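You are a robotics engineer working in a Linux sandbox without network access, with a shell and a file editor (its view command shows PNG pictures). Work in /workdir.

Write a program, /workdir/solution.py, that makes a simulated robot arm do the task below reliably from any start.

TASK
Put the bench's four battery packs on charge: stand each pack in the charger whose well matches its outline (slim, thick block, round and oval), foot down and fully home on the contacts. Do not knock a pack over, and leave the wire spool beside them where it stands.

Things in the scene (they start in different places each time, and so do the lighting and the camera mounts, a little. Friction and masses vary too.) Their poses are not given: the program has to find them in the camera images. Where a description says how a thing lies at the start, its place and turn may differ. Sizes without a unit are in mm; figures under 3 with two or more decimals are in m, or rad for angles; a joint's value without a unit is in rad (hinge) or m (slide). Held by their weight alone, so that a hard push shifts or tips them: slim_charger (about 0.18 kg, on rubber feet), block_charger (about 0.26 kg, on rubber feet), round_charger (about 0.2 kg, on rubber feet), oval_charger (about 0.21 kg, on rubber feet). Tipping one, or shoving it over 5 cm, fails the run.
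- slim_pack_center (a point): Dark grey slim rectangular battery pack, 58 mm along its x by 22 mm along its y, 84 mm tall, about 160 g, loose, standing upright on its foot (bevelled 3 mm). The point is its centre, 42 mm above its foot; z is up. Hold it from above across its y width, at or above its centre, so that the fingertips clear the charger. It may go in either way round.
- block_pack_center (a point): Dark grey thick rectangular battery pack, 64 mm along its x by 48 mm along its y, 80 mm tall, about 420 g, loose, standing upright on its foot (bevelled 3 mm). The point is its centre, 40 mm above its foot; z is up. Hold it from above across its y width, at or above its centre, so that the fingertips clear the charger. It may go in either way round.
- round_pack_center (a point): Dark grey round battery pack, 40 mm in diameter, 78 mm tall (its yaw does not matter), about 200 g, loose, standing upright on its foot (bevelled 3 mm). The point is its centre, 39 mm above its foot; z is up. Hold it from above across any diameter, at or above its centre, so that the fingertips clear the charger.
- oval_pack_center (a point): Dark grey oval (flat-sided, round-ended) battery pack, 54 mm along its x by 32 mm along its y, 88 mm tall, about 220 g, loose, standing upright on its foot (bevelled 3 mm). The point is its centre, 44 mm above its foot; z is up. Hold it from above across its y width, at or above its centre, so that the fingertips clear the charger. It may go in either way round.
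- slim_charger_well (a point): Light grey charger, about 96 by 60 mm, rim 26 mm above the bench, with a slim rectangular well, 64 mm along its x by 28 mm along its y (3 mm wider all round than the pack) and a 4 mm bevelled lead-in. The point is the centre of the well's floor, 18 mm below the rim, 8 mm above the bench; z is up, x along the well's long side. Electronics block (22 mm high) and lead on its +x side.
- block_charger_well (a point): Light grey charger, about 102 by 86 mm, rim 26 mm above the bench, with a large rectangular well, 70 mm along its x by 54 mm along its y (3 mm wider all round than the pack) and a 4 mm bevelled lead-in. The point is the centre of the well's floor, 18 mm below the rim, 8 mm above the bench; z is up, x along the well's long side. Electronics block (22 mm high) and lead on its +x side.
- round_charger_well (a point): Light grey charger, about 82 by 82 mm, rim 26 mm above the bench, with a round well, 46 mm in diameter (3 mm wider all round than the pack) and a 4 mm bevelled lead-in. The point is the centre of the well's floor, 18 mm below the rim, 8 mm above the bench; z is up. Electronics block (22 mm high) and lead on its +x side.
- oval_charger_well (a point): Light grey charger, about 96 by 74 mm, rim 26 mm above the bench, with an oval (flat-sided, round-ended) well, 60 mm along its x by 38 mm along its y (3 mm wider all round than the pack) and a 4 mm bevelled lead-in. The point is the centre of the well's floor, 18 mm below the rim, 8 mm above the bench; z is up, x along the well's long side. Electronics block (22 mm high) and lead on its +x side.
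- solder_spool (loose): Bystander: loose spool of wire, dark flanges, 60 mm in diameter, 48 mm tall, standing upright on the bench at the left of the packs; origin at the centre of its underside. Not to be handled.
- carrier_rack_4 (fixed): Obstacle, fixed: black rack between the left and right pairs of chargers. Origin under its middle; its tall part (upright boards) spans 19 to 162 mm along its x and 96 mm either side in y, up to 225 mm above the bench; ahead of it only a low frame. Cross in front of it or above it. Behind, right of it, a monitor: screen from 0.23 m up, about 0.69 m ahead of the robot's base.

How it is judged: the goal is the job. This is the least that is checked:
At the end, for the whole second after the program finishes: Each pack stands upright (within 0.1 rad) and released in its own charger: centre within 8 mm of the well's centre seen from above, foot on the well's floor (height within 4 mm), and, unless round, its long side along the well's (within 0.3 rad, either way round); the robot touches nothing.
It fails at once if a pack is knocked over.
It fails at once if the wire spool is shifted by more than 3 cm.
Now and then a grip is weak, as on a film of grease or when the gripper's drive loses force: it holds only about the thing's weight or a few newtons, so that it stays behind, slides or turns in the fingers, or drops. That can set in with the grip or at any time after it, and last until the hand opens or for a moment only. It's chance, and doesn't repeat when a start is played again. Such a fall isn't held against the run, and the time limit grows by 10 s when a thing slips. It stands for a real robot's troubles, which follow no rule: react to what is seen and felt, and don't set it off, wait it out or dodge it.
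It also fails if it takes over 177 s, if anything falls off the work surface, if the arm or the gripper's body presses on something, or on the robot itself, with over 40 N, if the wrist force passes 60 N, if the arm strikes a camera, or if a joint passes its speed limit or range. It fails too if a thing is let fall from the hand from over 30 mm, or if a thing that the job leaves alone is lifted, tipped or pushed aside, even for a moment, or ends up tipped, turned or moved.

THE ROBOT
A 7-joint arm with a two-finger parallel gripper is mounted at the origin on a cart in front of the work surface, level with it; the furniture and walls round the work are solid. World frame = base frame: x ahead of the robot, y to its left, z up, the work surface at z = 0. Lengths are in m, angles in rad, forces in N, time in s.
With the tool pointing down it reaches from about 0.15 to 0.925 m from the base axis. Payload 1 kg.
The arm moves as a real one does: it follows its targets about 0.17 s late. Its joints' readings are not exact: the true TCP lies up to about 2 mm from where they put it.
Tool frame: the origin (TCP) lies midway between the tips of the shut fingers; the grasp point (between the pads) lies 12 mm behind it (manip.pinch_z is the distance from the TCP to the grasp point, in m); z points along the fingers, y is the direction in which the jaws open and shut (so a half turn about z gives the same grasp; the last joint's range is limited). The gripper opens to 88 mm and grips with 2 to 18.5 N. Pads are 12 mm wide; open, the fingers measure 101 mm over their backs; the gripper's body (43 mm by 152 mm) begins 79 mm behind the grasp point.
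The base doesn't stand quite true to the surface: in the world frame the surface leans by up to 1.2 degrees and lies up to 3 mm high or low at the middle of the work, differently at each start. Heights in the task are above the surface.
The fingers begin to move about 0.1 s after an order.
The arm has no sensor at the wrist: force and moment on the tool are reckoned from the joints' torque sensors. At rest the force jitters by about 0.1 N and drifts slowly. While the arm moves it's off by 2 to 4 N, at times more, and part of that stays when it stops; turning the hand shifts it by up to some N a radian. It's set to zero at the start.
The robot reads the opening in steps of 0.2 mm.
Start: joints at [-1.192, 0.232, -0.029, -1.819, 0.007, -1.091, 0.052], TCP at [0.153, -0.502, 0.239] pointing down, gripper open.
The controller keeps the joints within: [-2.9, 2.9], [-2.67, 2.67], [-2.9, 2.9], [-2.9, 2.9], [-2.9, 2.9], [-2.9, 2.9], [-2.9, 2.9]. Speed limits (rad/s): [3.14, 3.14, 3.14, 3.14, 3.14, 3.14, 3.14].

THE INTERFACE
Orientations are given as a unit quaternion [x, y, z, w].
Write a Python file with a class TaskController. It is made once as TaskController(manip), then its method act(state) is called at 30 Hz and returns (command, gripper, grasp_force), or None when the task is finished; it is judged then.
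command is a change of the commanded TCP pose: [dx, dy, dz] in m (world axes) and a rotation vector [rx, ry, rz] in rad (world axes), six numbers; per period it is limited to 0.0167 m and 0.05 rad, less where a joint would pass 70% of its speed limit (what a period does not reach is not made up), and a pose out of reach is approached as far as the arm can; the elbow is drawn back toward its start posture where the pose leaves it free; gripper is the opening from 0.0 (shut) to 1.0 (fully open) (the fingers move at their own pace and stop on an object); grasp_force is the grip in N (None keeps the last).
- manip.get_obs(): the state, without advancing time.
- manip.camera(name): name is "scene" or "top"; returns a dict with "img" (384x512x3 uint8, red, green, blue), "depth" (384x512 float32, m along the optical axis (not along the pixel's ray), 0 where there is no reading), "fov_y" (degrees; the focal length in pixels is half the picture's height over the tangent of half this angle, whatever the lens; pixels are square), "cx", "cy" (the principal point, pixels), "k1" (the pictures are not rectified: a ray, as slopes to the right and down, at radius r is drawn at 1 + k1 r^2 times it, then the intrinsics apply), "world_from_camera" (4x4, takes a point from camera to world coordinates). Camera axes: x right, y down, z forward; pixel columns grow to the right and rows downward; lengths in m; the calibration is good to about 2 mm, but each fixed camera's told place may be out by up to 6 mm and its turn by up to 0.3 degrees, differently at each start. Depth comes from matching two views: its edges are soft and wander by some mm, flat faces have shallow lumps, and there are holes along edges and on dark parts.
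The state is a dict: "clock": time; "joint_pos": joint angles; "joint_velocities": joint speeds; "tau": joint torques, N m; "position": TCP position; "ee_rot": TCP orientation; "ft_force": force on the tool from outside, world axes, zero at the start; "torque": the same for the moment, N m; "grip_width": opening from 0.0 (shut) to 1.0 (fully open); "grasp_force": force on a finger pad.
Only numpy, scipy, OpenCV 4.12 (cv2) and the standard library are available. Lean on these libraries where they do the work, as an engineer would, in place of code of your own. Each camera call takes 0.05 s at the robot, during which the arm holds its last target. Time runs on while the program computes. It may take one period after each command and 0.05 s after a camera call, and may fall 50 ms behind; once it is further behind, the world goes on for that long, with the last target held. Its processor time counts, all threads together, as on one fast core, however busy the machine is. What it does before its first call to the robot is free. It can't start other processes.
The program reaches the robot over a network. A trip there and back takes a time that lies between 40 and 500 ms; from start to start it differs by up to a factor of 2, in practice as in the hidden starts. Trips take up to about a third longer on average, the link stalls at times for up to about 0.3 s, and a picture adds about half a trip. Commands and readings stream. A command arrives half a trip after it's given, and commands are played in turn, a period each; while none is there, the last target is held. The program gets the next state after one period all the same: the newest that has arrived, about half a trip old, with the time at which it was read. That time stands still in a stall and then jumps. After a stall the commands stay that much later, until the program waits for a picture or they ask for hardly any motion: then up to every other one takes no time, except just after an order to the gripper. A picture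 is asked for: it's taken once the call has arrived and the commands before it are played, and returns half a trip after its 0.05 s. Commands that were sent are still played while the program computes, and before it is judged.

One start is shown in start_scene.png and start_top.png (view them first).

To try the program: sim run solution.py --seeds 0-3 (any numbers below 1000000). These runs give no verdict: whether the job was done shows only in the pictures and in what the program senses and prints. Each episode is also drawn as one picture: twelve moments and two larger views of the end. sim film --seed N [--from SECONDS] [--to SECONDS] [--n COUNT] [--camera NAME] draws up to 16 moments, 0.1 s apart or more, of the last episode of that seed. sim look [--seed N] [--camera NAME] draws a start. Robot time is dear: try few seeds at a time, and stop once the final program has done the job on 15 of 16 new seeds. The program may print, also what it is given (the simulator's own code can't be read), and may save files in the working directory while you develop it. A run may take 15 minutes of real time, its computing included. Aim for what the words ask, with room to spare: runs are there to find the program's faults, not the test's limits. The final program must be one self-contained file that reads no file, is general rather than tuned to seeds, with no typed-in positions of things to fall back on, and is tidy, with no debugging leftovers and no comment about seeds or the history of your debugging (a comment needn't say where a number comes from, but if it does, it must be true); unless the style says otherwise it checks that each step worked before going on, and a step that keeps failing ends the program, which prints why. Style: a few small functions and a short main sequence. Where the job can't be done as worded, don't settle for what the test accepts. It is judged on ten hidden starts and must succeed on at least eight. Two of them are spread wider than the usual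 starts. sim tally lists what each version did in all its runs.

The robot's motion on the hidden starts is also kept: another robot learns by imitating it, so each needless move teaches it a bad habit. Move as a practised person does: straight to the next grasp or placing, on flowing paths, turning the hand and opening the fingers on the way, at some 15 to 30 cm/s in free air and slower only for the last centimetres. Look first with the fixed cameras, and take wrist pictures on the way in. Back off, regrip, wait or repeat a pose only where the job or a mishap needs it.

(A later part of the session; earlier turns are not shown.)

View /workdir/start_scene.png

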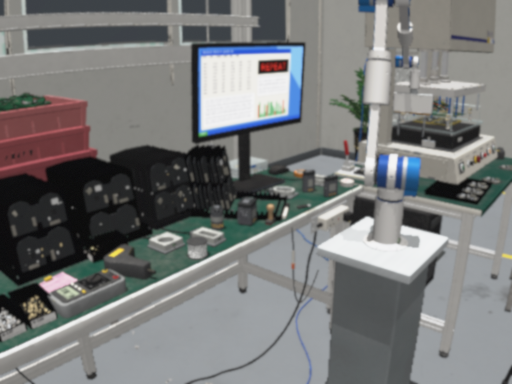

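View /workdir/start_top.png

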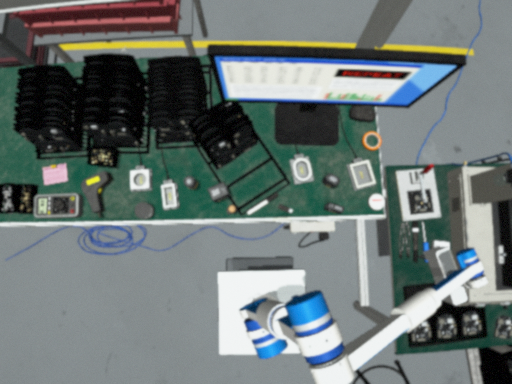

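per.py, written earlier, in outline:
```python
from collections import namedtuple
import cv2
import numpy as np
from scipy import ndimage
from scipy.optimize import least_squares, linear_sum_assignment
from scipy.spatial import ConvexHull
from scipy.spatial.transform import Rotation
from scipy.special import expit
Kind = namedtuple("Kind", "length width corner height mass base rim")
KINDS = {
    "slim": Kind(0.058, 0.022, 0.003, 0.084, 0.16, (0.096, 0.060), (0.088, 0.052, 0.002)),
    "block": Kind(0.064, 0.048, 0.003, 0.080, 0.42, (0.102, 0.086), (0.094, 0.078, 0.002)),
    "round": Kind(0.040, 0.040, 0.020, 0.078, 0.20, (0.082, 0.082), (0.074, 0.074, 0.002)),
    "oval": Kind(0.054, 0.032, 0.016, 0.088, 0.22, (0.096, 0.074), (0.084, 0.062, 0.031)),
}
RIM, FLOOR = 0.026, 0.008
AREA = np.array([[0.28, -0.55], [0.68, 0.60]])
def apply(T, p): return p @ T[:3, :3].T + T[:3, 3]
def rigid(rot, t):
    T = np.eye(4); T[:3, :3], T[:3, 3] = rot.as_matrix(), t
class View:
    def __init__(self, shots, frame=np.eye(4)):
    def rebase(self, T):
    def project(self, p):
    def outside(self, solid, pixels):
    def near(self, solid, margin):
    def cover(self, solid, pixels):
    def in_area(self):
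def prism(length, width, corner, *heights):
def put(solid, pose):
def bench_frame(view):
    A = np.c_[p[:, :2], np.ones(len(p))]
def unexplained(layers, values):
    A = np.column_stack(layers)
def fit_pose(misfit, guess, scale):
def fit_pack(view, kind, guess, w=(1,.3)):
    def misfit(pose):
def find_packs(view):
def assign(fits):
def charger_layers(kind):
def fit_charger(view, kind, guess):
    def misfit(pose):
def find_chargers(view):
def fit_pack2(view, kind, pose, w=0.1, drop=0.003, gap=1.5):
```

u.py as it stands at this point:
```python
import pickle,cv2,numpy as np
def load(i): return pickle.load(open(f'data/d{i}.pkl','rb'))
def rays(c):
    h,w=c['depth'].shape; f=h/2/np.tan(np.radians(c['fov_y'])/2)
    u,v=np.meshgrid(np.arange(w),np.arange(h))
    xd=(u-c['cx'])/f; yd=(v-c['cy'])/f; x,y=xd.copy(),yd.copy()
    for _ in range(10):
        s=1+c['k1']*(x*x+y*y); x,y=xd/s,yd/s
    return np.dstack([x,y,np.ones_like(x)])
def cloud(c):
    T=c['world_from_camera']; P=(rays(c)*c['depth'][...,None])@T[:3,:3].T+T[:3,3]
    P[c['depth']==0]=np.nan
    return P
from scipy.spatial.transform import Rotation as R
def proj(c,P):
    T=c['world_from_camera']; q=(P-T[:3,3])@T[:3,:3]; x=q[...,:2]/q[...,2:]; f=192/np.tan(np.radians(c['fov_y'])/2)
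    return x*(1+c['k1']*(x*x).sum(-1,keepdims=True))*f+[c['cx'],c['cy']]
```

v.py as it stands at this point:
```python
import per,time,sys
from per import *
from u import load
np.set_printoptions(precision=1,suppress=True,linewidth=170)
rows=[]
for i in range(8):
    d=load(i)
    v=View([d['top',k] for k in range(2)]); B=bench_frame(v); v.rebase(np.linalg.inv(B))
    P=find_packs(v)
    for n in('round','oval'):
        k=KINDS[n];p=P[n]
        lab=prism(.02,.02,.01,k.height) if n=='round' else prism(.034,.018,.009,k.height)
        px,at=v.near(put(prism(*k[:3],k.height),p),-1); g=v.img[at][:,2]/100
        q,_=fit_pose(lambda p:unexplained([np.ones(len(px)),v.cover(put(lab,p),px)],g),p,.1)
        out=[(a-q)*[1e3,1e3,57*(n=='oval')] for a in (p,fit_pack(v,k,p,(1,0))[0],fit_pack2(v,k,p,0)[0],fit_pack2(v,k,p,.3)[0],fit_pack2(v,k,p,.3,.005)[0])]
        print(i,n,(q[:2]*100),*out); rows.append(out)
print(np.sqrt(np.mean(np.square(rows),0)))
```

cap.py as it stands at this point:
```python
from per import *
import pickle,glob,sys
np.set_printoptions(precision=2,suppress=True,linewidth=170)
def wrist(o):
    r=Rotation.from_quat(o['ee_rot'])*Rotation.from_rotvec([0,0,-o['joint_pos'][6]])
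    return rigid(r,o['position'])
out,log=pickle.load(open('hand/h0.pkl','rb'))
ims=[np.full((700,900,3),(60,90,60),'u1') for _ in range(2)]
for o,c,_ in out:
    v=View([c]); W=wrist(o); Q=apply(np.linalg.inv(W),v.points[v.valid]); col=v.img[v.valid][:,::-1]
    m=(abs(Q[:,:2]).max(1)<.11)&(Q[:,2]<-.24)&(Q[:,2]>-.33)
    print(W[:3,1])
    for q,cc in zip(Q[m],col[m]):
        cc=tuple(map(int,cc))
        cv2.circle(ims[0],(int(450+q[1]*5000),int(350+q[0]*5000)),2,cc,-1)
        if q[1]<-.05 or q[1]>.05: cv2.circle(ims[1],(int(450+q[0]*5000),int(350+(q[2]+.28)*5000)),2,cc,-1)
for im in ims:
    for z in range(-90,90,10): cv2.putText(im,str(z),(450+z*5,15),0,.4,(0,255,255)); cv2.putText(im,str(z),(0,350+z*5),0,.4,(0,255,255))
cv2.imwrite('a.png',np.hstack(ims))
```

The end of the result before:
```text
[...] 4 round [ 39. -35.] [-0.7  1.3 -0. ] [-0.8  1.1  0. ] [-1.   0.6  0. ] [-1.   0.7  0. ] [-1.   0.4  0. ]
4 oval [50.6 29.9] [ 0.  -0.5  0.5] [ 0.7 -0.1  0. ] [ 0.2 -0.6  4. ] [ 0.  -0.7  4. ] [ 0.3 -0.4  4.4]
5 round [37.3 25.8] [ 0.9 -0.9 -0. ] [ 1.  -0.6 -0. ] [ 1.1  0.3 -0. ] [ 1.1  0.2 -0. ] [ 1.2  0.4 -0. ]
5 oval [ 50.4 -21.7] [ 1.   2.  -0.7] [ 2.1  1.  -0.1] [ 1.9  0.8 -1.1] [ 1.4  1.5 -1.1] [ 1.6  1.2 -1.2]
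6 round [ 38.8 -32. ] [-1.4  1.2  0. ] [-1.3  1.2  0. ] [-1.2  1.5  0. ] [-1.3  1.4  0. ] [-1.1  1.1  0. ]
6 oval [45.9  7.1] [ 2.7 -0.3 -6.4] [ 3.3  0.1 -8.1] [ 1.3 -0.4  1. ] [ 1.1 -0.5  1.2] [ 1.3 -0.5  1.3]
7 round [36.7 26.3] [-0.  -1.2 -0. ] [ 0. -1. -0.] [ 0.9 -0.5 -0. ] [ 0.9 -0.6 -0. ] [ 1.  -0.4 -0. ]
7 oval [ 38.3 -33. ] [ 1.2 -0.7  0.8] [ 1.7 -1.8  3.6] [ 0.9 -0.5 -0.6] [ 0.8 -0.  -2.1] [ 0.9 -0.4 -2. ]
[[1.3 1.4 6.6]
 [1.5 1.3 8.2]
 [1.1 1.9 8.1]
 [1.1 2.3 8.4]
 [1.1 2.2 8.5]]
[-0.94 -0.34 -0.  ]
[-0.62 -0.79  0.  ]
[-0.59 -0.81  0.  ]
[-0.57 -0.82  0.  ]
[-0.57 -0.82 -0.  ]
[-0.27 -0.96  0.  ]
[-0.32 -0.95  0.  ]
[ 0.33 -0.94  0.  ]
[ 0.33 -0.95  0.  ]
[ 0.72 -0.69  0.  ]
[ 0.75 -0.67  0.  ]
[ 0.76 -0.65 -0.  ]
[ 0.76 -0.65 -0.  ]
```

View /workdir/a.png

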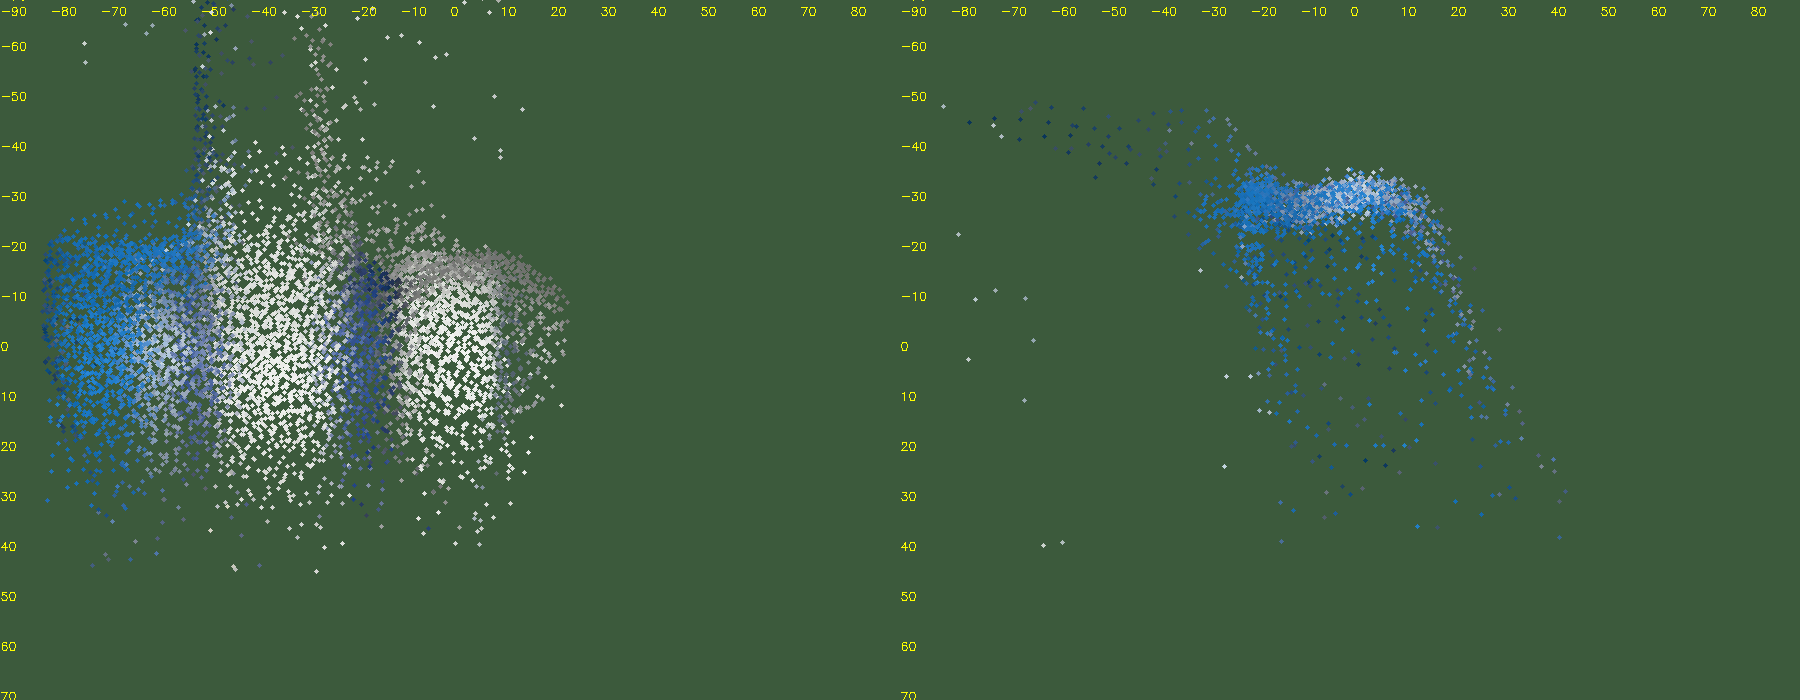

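```bash
cd /workdir; cat > v.py <<'E'
from per import *
from u import load
T={n:[] for n in KINDS}
for i in range(8):
    d=load(i)
    v=View([d['top',k] for k in range(3)]); B=bench_frame(v); v.rebase(np.linalg.inv(B))
    for n,p in find_packs(v).items():
        k=KINDS[n]; p=fit_pack2(v,k,p,.2)[0] if i!=3 else p
        x,y=np.meshgrid(np.arange(-100,101)*4e-4,np.arange(-80,81)*4e-4)
        im=cv2.remap(v.img,v.project(put(np.dstack([x,y,x*0+k.height-.002]),p)).astype('f4'),None,cv2.INTER_CUBIC)
        if im[70:90,50:80,2].mean()>im[70:90,120:150,2].mean(): im=im[::-1,::-1]
        T[n].append(im*230/im[60:100,80:140].max())
for n in T:
    m=np.mean(T[n],0); T[n].append(m); print(n,'x',m[80,::5,2].astype(int)); print('y',m[::5,110 if n in('slim','block') else 100,2].astype(int))
cv2.imwrite('a.png',np.vstack([np.hstack(t) for t in T.values()])[...,::-1].clip(0,255))
E
python3 v.py
```

View /workdir/a.png

```text
slim x [ 98  99 100  99  98 101 111 123 136 145 149 150 151 151 148 145 149 161
 181 200 213 218 220 221 222 223 225 224 219 205 187 163 139 117 102  93
  92  94  96  96  95]
y [ 94  92  88  84  82  80  81  82  82  83  89 106 132 163 192 212 220 214
 195 169 141 119 106 101 101 102 103 105 106 108 109 110 112]
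block x [ 86  86  86  87  92 103 118 131 142 147 149 149 146 141 135 134 142 162
 184 203 218 224 227 227 227 227 227 226 224 217 206 187 163 139 118 102
  92  88  86  87  89]
y [ 88  86  85  85  89  96 104 112 122 139 162 185 205 217 223 226 227 226
 222 212 196 173 151 132 120 110 103  92  83  79  80  84  87]
round x [100  98  94  92  92  92  92  92  91  88  86  89  96 106 122 141 165 188
 209 220 226 226 222 212 196 174 150 129 113 103  98  96  96  96  97  98
  99  99 100 102 103]
y [132 127 121 115 108 103 100 100 104 113 127 149 173 197 213 222 226 225
 217 202 181 157 134 115 104  99  98 100 105 111 120 127 131]
oval x [ 95  93  90  87  86  87  90  94 100 106 114 122 136 153 173 190 205 214
 219 222 224 223 222 219 214 205 193 175 154 134 118 105  95  86  76  70
  68  69  72  75  78]
y [ 83  81  78  74  70  68  70  76  88 103 123 146 170 191 209 218 224 222
 214 198 177 153 135 118 108  99  94  89  86  84  84  84  84]
[ WARN:0@2.484] global loadsave.cpp:1063 imwrite_ Unsupported depth image for selected encoder is fallbacked to CV_8U.
```

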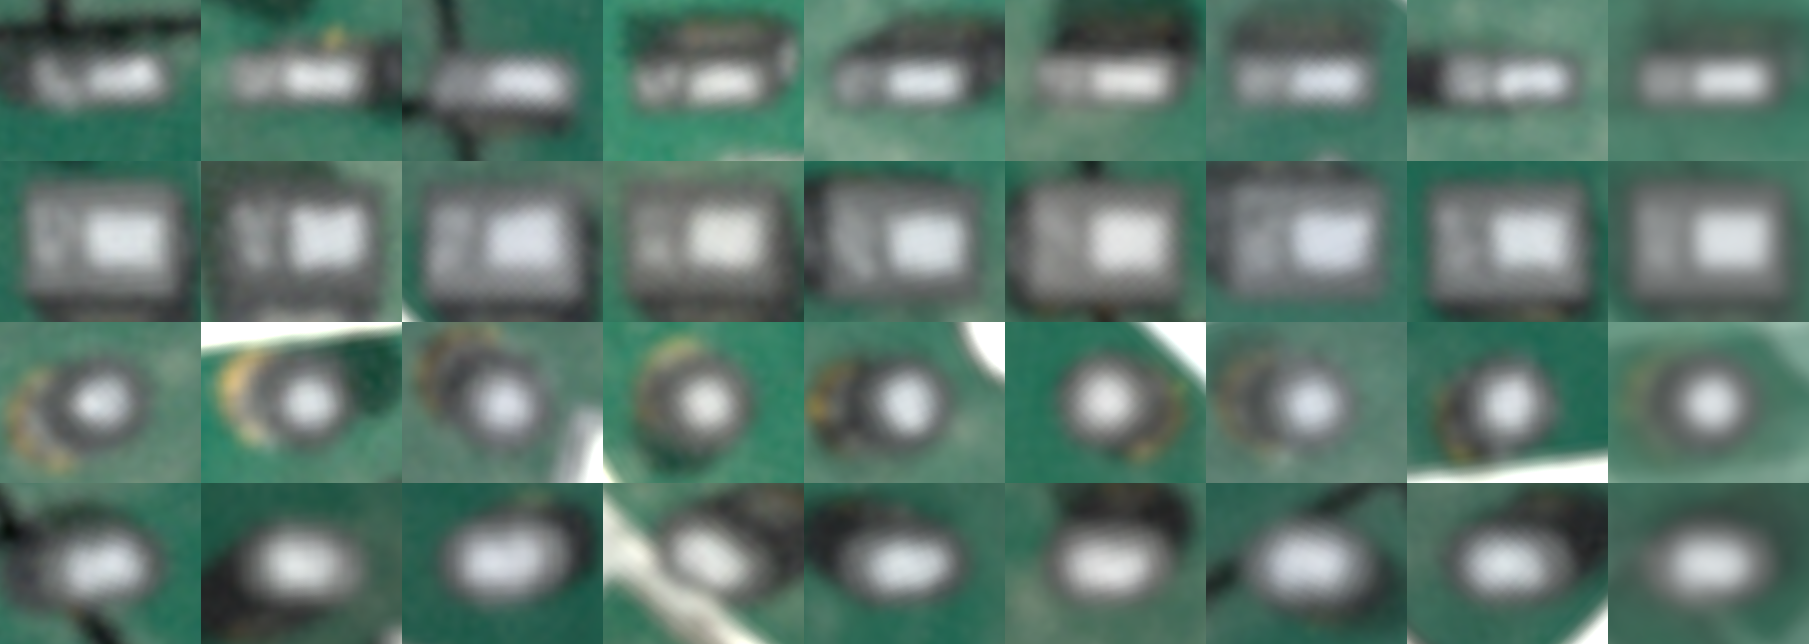

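```bash
cd /workdir; cat >> per.py <<'E'

LABEL={0.058:(0.029,0.015,0.002,0.010),0.064:(0.030,0.024,0.002,0.0095),0.040:(0.020,0.020,0.010,0),0.054:(0.030,0.018,0.009,0)}
def fit_pack3(view, kind, pose, w=0.1, wb=1):
    body = prism(*kind[:3], 0.002, kind.height - 0.004)
    top = prism(*kind[:3], kind.height - 0.004)
    lab=LABEL[kind.length]
    labels=[prism(*lab[:3], kind.height-0.001)+[s,0,0] for s in {lab[3],-lab[3]}]
    for _ in range(2):
        px, at = view.near(put(body, pose), 4)
        red,green,blue=view.img[at].T
        ch=np.c_[np.maximum(green-red,0),wb*blue]
        clear = view.outside(put(body, pose), px) > 1.5
        weight = np.exp(-((px[:, None] - px[clear]) ** 2).sum(-1) / 3) + 1e-12
        behind = weight @ ch[clear] / weight.sum(1,keepdims=True)
        tall = expit((view.points[at][:, 2] - kind.height + 0.012) / 0.004)
        s=np.median(green)*.5
        def misfit(p):
            L=[view.cover(put(x,p),px) for x in [body,top]+labels]
            own=(ch-behind*(1-L[0][:,None]))/s
            return np.r_[own[:,0],unexplained(L,own[:,1]), w * (L[1] - tall) * view.valid[at]]
        pose, cost = fit_pose(misfit, pose, 0.1)
    return pose, cost
E
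cat > v.py <<'E'
from per import *
from u import load
np.set_printoptions(precision=1,suppress=True,linewidth=170)
T={n:[] for n in KINDS}
for i in range(8):
    d=load(i)
    v=View([d['top',k] for k in range(2)]); B=bench_frame(v); v.rebase(np.linalg.inv(B))
    for n,p0 in find_packs(v).items():
        k=KINDS[n]; p=fit_pack3(v,k,p0+[.003,-.003,.15],.3)[0]
        print(i,n,(p0-p)*[1e3,1e3,57],(fit_pack3(v,k,p0+[-.003,.003,-.15],.3)[0]-p)*[1e3,1e3,57],np.array([fit_pack3(v,kk,p0,.3)[1] for kk in KINDS.values()])*1e3)
        x,y=np.meshgrid(np.arange(-100,101)*4e-4,np.arange(-80,81)*4e-4)
        im=cv2.remap(v.img,v.project(put(np.dstack([x,y,x*0+k.height-.002]),p)).astype('f4'),None,cv2.INTER_CUBIC)
        if im[70:90,50:80,2].mean()>im[70:90,120:150,2].mean(): im=im[::-1,::-1]
        im=(im*230/im[60:100,80:140].max()).clip(0,255).astype('u1').copy()
        cv2.polylines(im,[np.int32(prism(*k[:3],0)[:,:2]/4e-4+[100,80])],True,(255,0,0)); im[80,::4]=im[::4,100]=(255,0,0)
        T[n].append(im)
cv2.imwrite('a.png',np.vstack([np.hstack(t) for t in T.values()])[...,::-1])
E
OMP_NUM_THREADS=1 python3 v.py
cat > cap.py <<'E'
from per import *
import pickle,glob,sys
from u import load
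np.set_printoptions(precision=1,suppress=True,linewidth=170)
def wrist(o):
    return rigid(Rotation.from_quat(o['ee_rot'])*Rotation.from_rotvec([0,0,-o['joint_pos'][6]]),o['position'])
def cap_shift(view,o,r=.0225,back=.281,y0=-.053,y1=-.082,x0=0):
    a=np.linspace(0,2*np.pi,20,endpoint=False)
    drum=lambda *ys: np.vstack([np.c_[x0+r*np.cos(a),np.full(20,y),r*np.sin(a)-back] for y in ys])
    W=wrist(o); cap=apply(W,drum(y0,y1)); inner=apply(W,drum(-.035,-.069))
    blue=np.clip(view.img[...,2]-view.img[...,0],0,None)
    shift=np.zeros(3)
    for m in (7,3):
        px,at=view.near(cap+shift,m)
        far=view.outside(inner+shift,px)>(1 if m==3 else -99)
        if m==7:
            wgt=blue[at]*(view.img[at][:,1]>1.6*view.img[at][:,0])*(blue[at]>.6*blue[at].max())
        px=px[far]; b=blue[at][far]/blue[at].max()
        f=least_squares(lambda d:unexplained([np.ones(len(px)),view.cover(cap+shift+np.r_[d*1e-3,0],px)],b),np.zeros(2),loss='soft_l1',f_scale=.1,x_scale=3)
        shift=shift+np.r_[f.x*1e-3,0]
    px,at=view.near(apply(W,drum(-.055,-.078))+shift,-3)
    Q=apply(np.linalg.inv(W),view.points[at][view.valid[at]]-shift)
    ray=(cap.mean(0)-view.pose[:3,3]); ray/=np.linalg.norm(ray)
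    along=np.median(np.hypot(Q[:,0]-x0,Q[:,2]+back)-r)
    return shift-ray*along,f.cost/len(px),len(Q)
if __name__=='__main__':
  out,log=pickle.load(open('hand/h0.pkl','rb'))
  for o,c,_ in out:
    s,c,n=cap_shift(View([c]),o); print(o['position']*100,s*1e3,round(c*1e3,2),n)
  for i in range(8):
    d=load(i); v=View([d['top',0]]); B=bench_frame(v)
    print(i,*[cap_shift(View([d['top',k]]),d['obs'])[0]*1e3 for k in range(3)],apply(B,np.array([.45,0,0]))[2].round(4))
E
python3 cap.py
```

View /workdir/a.png

```text
0 slim [ 0.2 -1.3  4.2] [-0.   0.1 -0.6] [ 4.5 12.5 11.4  8.9]
0 block [ 0.8 -0.8 -0.6] [-0.2  0.   0.1] [5.9 6.  5.7 6.9]
0 round [  0.1   1.2 -14.8] [ -0.    0.  -35.5] [5.1 7.8 1.6 4.4]
0 oval [-2.3 -0.5 18.4] [-0.   0.  -0.2] [7.  9.2 6.3 3.6]
1 slim [ 0.4 -0.2 -0.8] [ 0.1  0.2 -0.4] [ 3.4 11.1  7.2  6.6]
1 block [-2.2  1.6 -0.2] [-0.1  0.  -0.2] [4.6 3.4 5.6 5. ]
1 round [ 0.6  1.8 -8.4] [-0.9  0.7  4.3] [ 9.3 10.7  7.3 11.2]
1 oval [-0.2  0.9  0.3] [-0.   0.  -0.7] [7.2 9.6 4.7 3. ]
2 slim [ 0.4 -0.2  0.5] [-0.1  0.1 -0.2] [ 3.  11.   9.1  7.8]
2 block [ 0.4 -0.2  0.1] [-0.2 -0.  -0.7] [6.2 5.  5.4 6.8]
2 round [-1.1  1.  -9. ] [  0.  -0. -17.] [5.7 8.1 2.1 5. ]
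2 oval [0.6 0.9 3.7] [-0.   0.  -0.2] [ 8.  10.7  6.5  3. ]
3 slim [-0.7 -0.4  0.5] [-0.1  0.2 -0.2] [ 3.4 11.6  6.7  6.2]
3 block [-0.8  0.4 -0.6] [-0.   0.1 -0.5] [5.2 2.7 5.  5. ]
3 round [ -1.1  -0.9 -12.9] [ -0.   0. -25.] [ 8.2 11.4  2.2  6.5]
3 oval [-3.   6.  -7.5] [-4.4  9.6 21. ] [5.3 7.9 5.9 3.6]
4 slim [-0.4  1.5  0.9] [-0.   0.2 -0.1] [2.5 9.3 5.9 5.3]
4 block [ 0.4 -0.7  1.4] [-0.  -0.  -0.3] [4.7 4.3 6.1 5.3]
4 round [-0.4  1.4 -6.4] [ -0.1   0.  -16.5] [6.5 9.6 2.3 5.7]
4 oval [-0.2 -0.4 -3.3] [ 0.   0.  -0.4] [ 6.5 10.5  5.6  2.5]
5 slim [ 0.4 -0.4 -0.7] [-0.1  0.  -0.1] [2.4 9.2 6.2 5.6]
5 block [ 0.4 -0.2  3.8] [-0. -0. -0.] [6.1 3.4 6.6 5.5]
5 round [ 0.6 -1.  -3.3] [ -0.1   0.  -18. ] [ 9.5 12.8  4.4  8. ]
5 oval [-0.1  1.9 -0.5] [ 0.  0. -0.] [5.5 7.5 4.9 2.3]
6 slim [-0.4  0.7 -0.6] [-0.  0. -0.] [ 2.6 10.   7.   5.9]
6 block [-0.6 -0.2  0.2] [-0.   0.  -0.2] [4.7 2.9 6.3 5.2]
6 round [ -1.2   1.3 -10.7] [ -0.   -0.  -18.2] [5.4 8.6 1.5 4.5]
6 oval [ 2.4 -0.2 -7.4] [-0.   0.  -0.3] [ 6.8 10.8  5.7  3. ]
7 slim [-1.2  1.8  1. ] [ 0.  -0.1 -0.2] [2.5 8.8 6.7 5. ]
7 block [ 0.4 -0.1  1.2] [ 0.  -0.  -0.2] [4.8 3.4 5.5 6.7]
7 round [ 0.8 -1.1  1.4] [-0.2 -0.   0.2] [ 9.2 13.7  6.2  8.7]
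7 oval [ 0.6 -0.3  1.9] [-0.   0.  -0.8] [ 7.2 11.9  5.8  3.6]
[ 15.3 -50.2  23.8] [-6.1 -1.1  8.2] 5.25 115
[ 42. -38.  15.] [-2.1 -5.7  7.9] 4.81 66
[ 42. -38.  15.] [-2.7 -5.9  6.6] 4.38 70
[ 42. -38.  15.] [-2.3 -5.8  7.6] 6.66 71
[ 42. -38.  15.] [-2.4 -5.4  8.5] 7.41 73
[ 40. -15.  15.] [ 1.4 -4.6  7.4] 7.19 53
[ 40. -15.  15.] [ 1.  -4.1  8.4] 6.22 50
[40. 10. 15.] [ 3.5 -3.7  8. ] 6.57 49
[40. 10. 15.] [ 3.3 -3.8  9.3] 6.72 50
[42. 38. 15.] [ 7.5 -3.4  7.9] 6.39 73
[42. 38. 15.] [ 7.2 -3.2  7.2] 6.51 68
[42. 38. 15.] [ 7.2 -3.6  9.4] 7.08 69
[42. 38. 15.] [ 7.5 -3.1  8.5] 6.91 68
0 [-6.1 -1.1  8.2] [-6.1 -1.4  7.6] [-6.  -0.9  8.4] 0.0076
1 [-5.4 -1.1  8. ] [-5.4 -1.7  7. ] [-5.4 -1.5  7.3] 0.0046
2 [-7.4 -8.8  5.2] [-7.4 -8.3  6. ] [-7.4 -8.2  6.2] -0.0056
3 [-12.3   1.2  -1.2] [-12.3   1.2  -1.2] [-12.4   0.7  -1.9] -0.006
4 [-16.4  -1.6  -0.6] [-16.3  -1.6  -0.6] [-16.5  -2.1  -1.4] -0.0028
5 [-11.1  -3.    0.2] [-11.2  -3.2  -0.2] [-11.1  -3.    0.2] -0.005
6 [-8.4 -5.7  6.9] [-8.5 -5.5  7.4] [-8.5 -6.   6.5] 0.0049
7 [-8.7 -4.5  3.7] [-8.7 -4.4  3.8] [-8.8 -4.6  3.4] 0.0025
```

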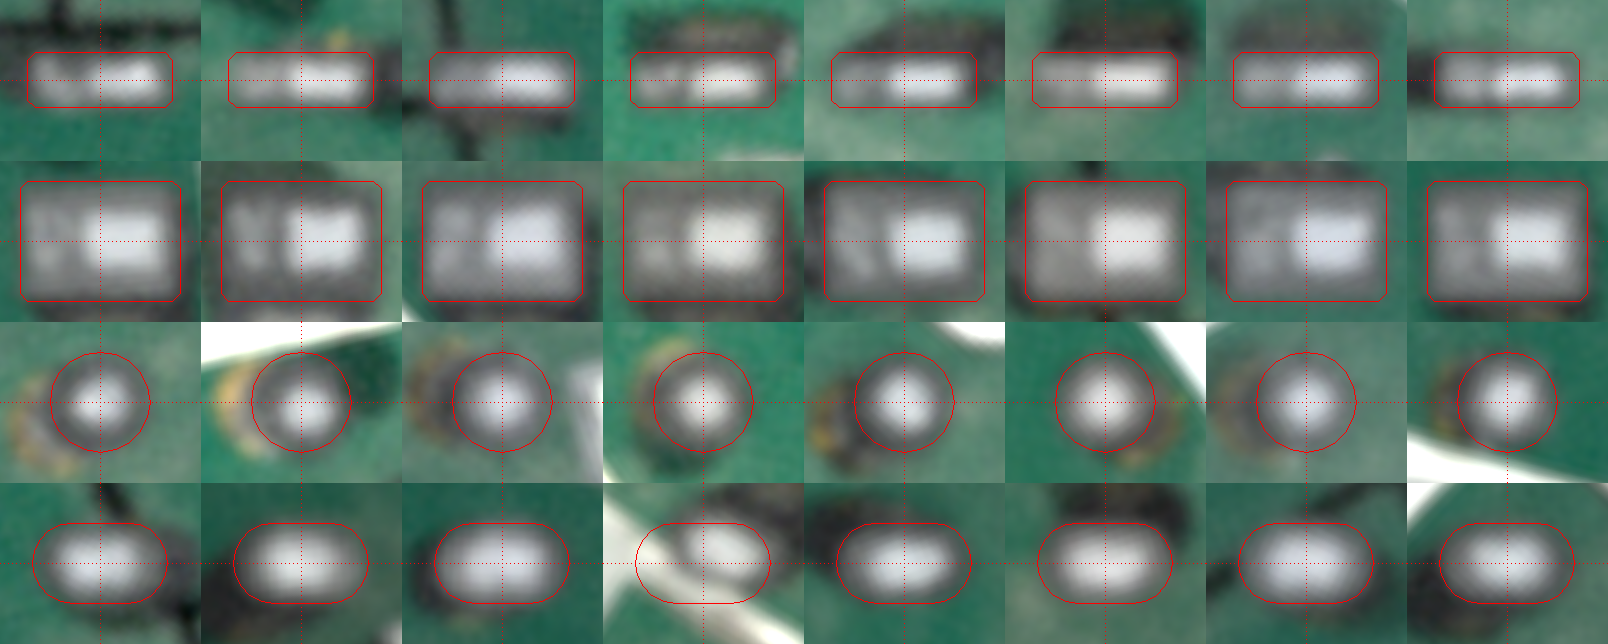

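```bash
cd /workdir; cat > v2.py <<'E'
from cap import *
out,log=pickle.load(open('hand/h0.pkl','rb'))
ims=[]
for o,c,_ in [out[i] for i in (0,1,5,7,9)]+[(load(i)['obs'],load(i)['top',0],0) for i in (1,2,3,4,5)]:
    v=View([c]); s=cap_shift(v,o)[0]; W=wrist(o)
    a=np.linspace(0,2*np.pi,20,endpoint=False);r=.0225
    drum=lambda *ys: np.vstack([np.c_[r*np.cos(a),np.full(20,y),r*np.sin(a)-.281] for y in ys])
    cc=v.project(apply(W,drum(-.06)).mean(0)).astype(int)-20
    im=cv2.resize(v.img[cc[1]:cc[1]+40,cc[0]:cc[0]+40,::-1].astype('u1'),None,fx=9,fy=9,interpolation=cv2.INTER_CUBIC)
    for S,col in((apply(W,drum(-.053,-.082)),(0,0,255)),(apply(W,drum(-.053,-.082))+s,(0,255,255))):
        cv2.polylines(im,[cv2.convexHull(np.int32(((v.project(S)-cc+.5)*9-.5)*16))],True,col,1,cv2.LINE_AA,4)
    ims.append(im)
cv2.imwrite('b.png',np.vstack([np.hstack(ims[:5]),np.hstack(ims[5:])]))
E
python3 v2.py
```

View /workdir/b.png

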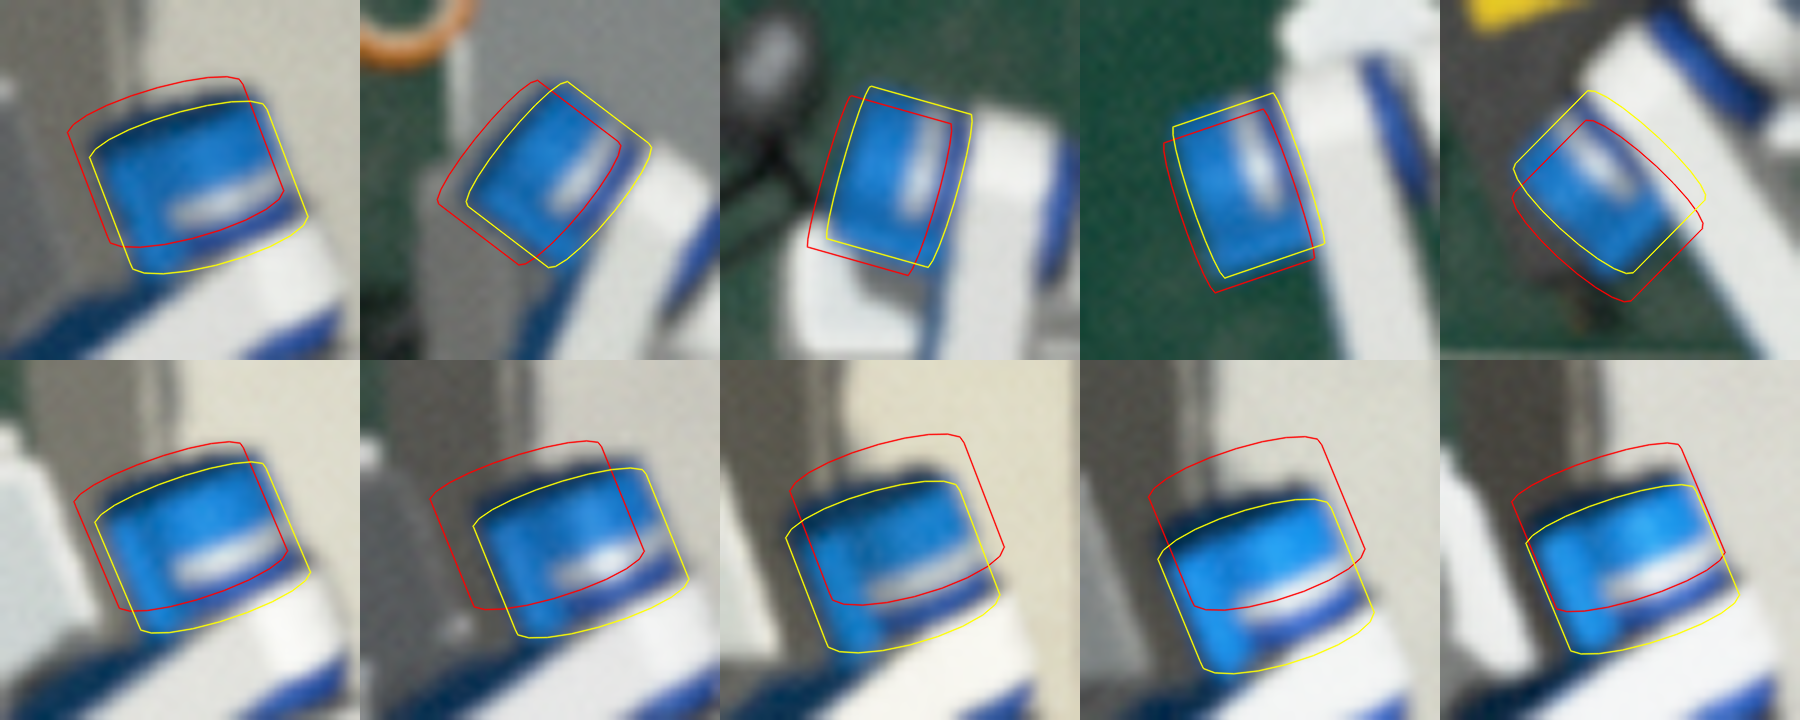

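```bash
cd /workdir; cat > cap.py <<'E'
from per import *
import pickle,glob,sys
from u import load
np.set_printoptions(precision=1,suppress=True,linewidth=170)
def wrist(o):
    return rigid(Rotation.from_quat(o['ee_rot'])*Rotation.from_rotvec([0,0,-o['joint_pos'][6]]),o['position'])
def cap_shift(view,o,r=.0225,back=.281,y1=-.079,x0=0,full=False):
    a=np.linspace(0,2*np.pi,20,endpoint=False)
    W=wrist(o)
    drum=lambda *ys: apply(W,np.vstack([np.c_[x0+r*np.cos(a),np.full(20,y),r*np.sin(a)-back] for y in ys]))
    cap,face=drum(-.05,y1),drum(y1)
    facing=(view.pose[:3,3]-face.mean(0))@W[:3,1]<0
    blue=view.img[...,2]-view.img[...,0]
    px,at=view.near(cap,8)
    core=blue[at]>.7*blue[at].max()
    shift=np.r_[(view.points[at][core&view.valid[at]].mean(0)-drum(-.068).mean(0)-[0,0,.02])]
    for m in (3,3):
        px,at=view.near(cap+shift,m)
        far=(px-view.project(drum(y1+.014).mean(0)+shift))@np.diff(view.project(np.array([cap.mean(0),face.mean(0)])),axis=0)[0]>0
        px=px[far]; b=blue[at][far]/blue[at].max()
        f=least_squares(lambda d:unexplained([np.ones(len(px))]+[view.cover(S+shift+np.r_[d*1e-3,0],px) for S in (cap,face)[:1+facing]],b),np.zeros(2),loss='soft_l1',f_scale=.1,x_scale=3)
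        shift=shift+np.r_[f.x*1e-3,0]
    px,at=view.near(drum(-.055,-.078)+shift,-3)
    Q=apply(np.linalg.inv(W),view.points[at][view.valid[at]]-shift)
    ray=(cap.mean(0)-view.pose[:3,3]); ray/=np.linalg.norm(ray)
    along=np.median(np.hypot(Q[:,0]-x0,Q[:,2]+back)-r)
    if full: return cap+shift,face+shift
    return shift-ray*along,f.cost/len(px),cap.mean(0),W[:3,:3]
if __name__=='__main__':
  out,log=pickle.load(open('hand/h0.pkl','rb'))
  data=[(0,View([c]),o) for o,c,_ in out]+[(i,View([load(i)['top',0]]),load(i)['obs']) for i in range(1,8)]
  for r in(.021,.022,.023,.024): print(r,np.mean([cap_shift(v,o,r)[1] for _,v,o in data])*1e3)
  for i,v,o in data:
    s,c,_,_=cap_shift(v,o); print(i,o['position']*100,s*1e3,round(c*1e3,2))
  ims=[]
  for _,v,o in [data[i] for i in (0,1,5,7,9,13,14,15,16,17)]:
    SS=cap_shift(v,o,full=True)
    cc=v.project(SS[0].mean(0)).astype(int)-20
    im=cv2.resize(v.img[cc[1]:cc[1]+40,cc[0]:cc[0]+40,::-1].astype('u1'),None,fx=9,fy=9,interpolation=cv2.INTER_CUBIC)
    for S in SS: cv2.polylines(im,[cv2.convexHull(np.int32(((v.project(S)-cc+.5)*9-.5)*16))],True,(0,255,255),1,cv2.LINE_AA,4)
    ims.append(im)
  cv2.imwrite('b.png',np.vstack([np.hstack(ims[:5]),np.hstack(ims[5:])]))
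E
OMP_NUM_THREADS=1 python3 cap.py
```

View /workdir/b.png

```text
0.021 8.364516401977477
0.022 8.324401596925803
0.023 9.630448551281626
0.024 11.355833817220006
0 [ 15.3 -50.2  23.8] [-2.   0.3  8.4] 7.34
0 [ 42. -38.  15.] [ 0.1 -3.   8.6] 5.81
0 [ 42. -38.  15.] [1.9 0.  6.5] 6.95
0 [ 42. -38.  15.] [ 0.2 -3.1  7.6] 8.7
0 [ 42. -38.  15.] [2.4 1.3 8.8] 9.33
0 [ 40. -15.  15.] [ 2.2 -1.2  7.2] 6.96
0 [ 40. -15.  15.] [ 2.4 -0.7  6.9] 4.3
0 [40. 10. 15.] [ 2.5 -0.9  7.6] 7.96
0 [40. 10. 15.] [ 2.4 -1.   9.3] 6.9
0 [42. 38. 15.] [ 5.6 -0.8  8.2] 16.82
0 [42. 38. 15.] [ 5.2 -0.7  7.2] 16.33
0 [42. 38. 15.] [ 5.2 -0.9  8.9] 15.93
0 [42. 38. 15.] [ 5.5 -0.6  8.6] 15.5
1 [ 15.2 -50.2  23.8] [-1.5 -0.3  8.6] 6.45
2 [ 15.2 -50.2  23.8] [ 0.6 -5.8  6. ] 6.31
3 [ 15.2 -50.2  23.8] [-6.9  2.7 -2.2] 8.4
4 [ 15.2 -50.2  23.8] [-7.9  1.2 -1.4] 6.76
5 [ 15.2 -50.2  23.8] [-2.1 -0.5 -1. ] 5.6
6 [ 15.3 -50.2  23.8] [-0.1 -2.7  6.8] 5.03
7 [ 15.2 -50.2  23.8] [ 0.8 -1.3  3.5] 6.96
```

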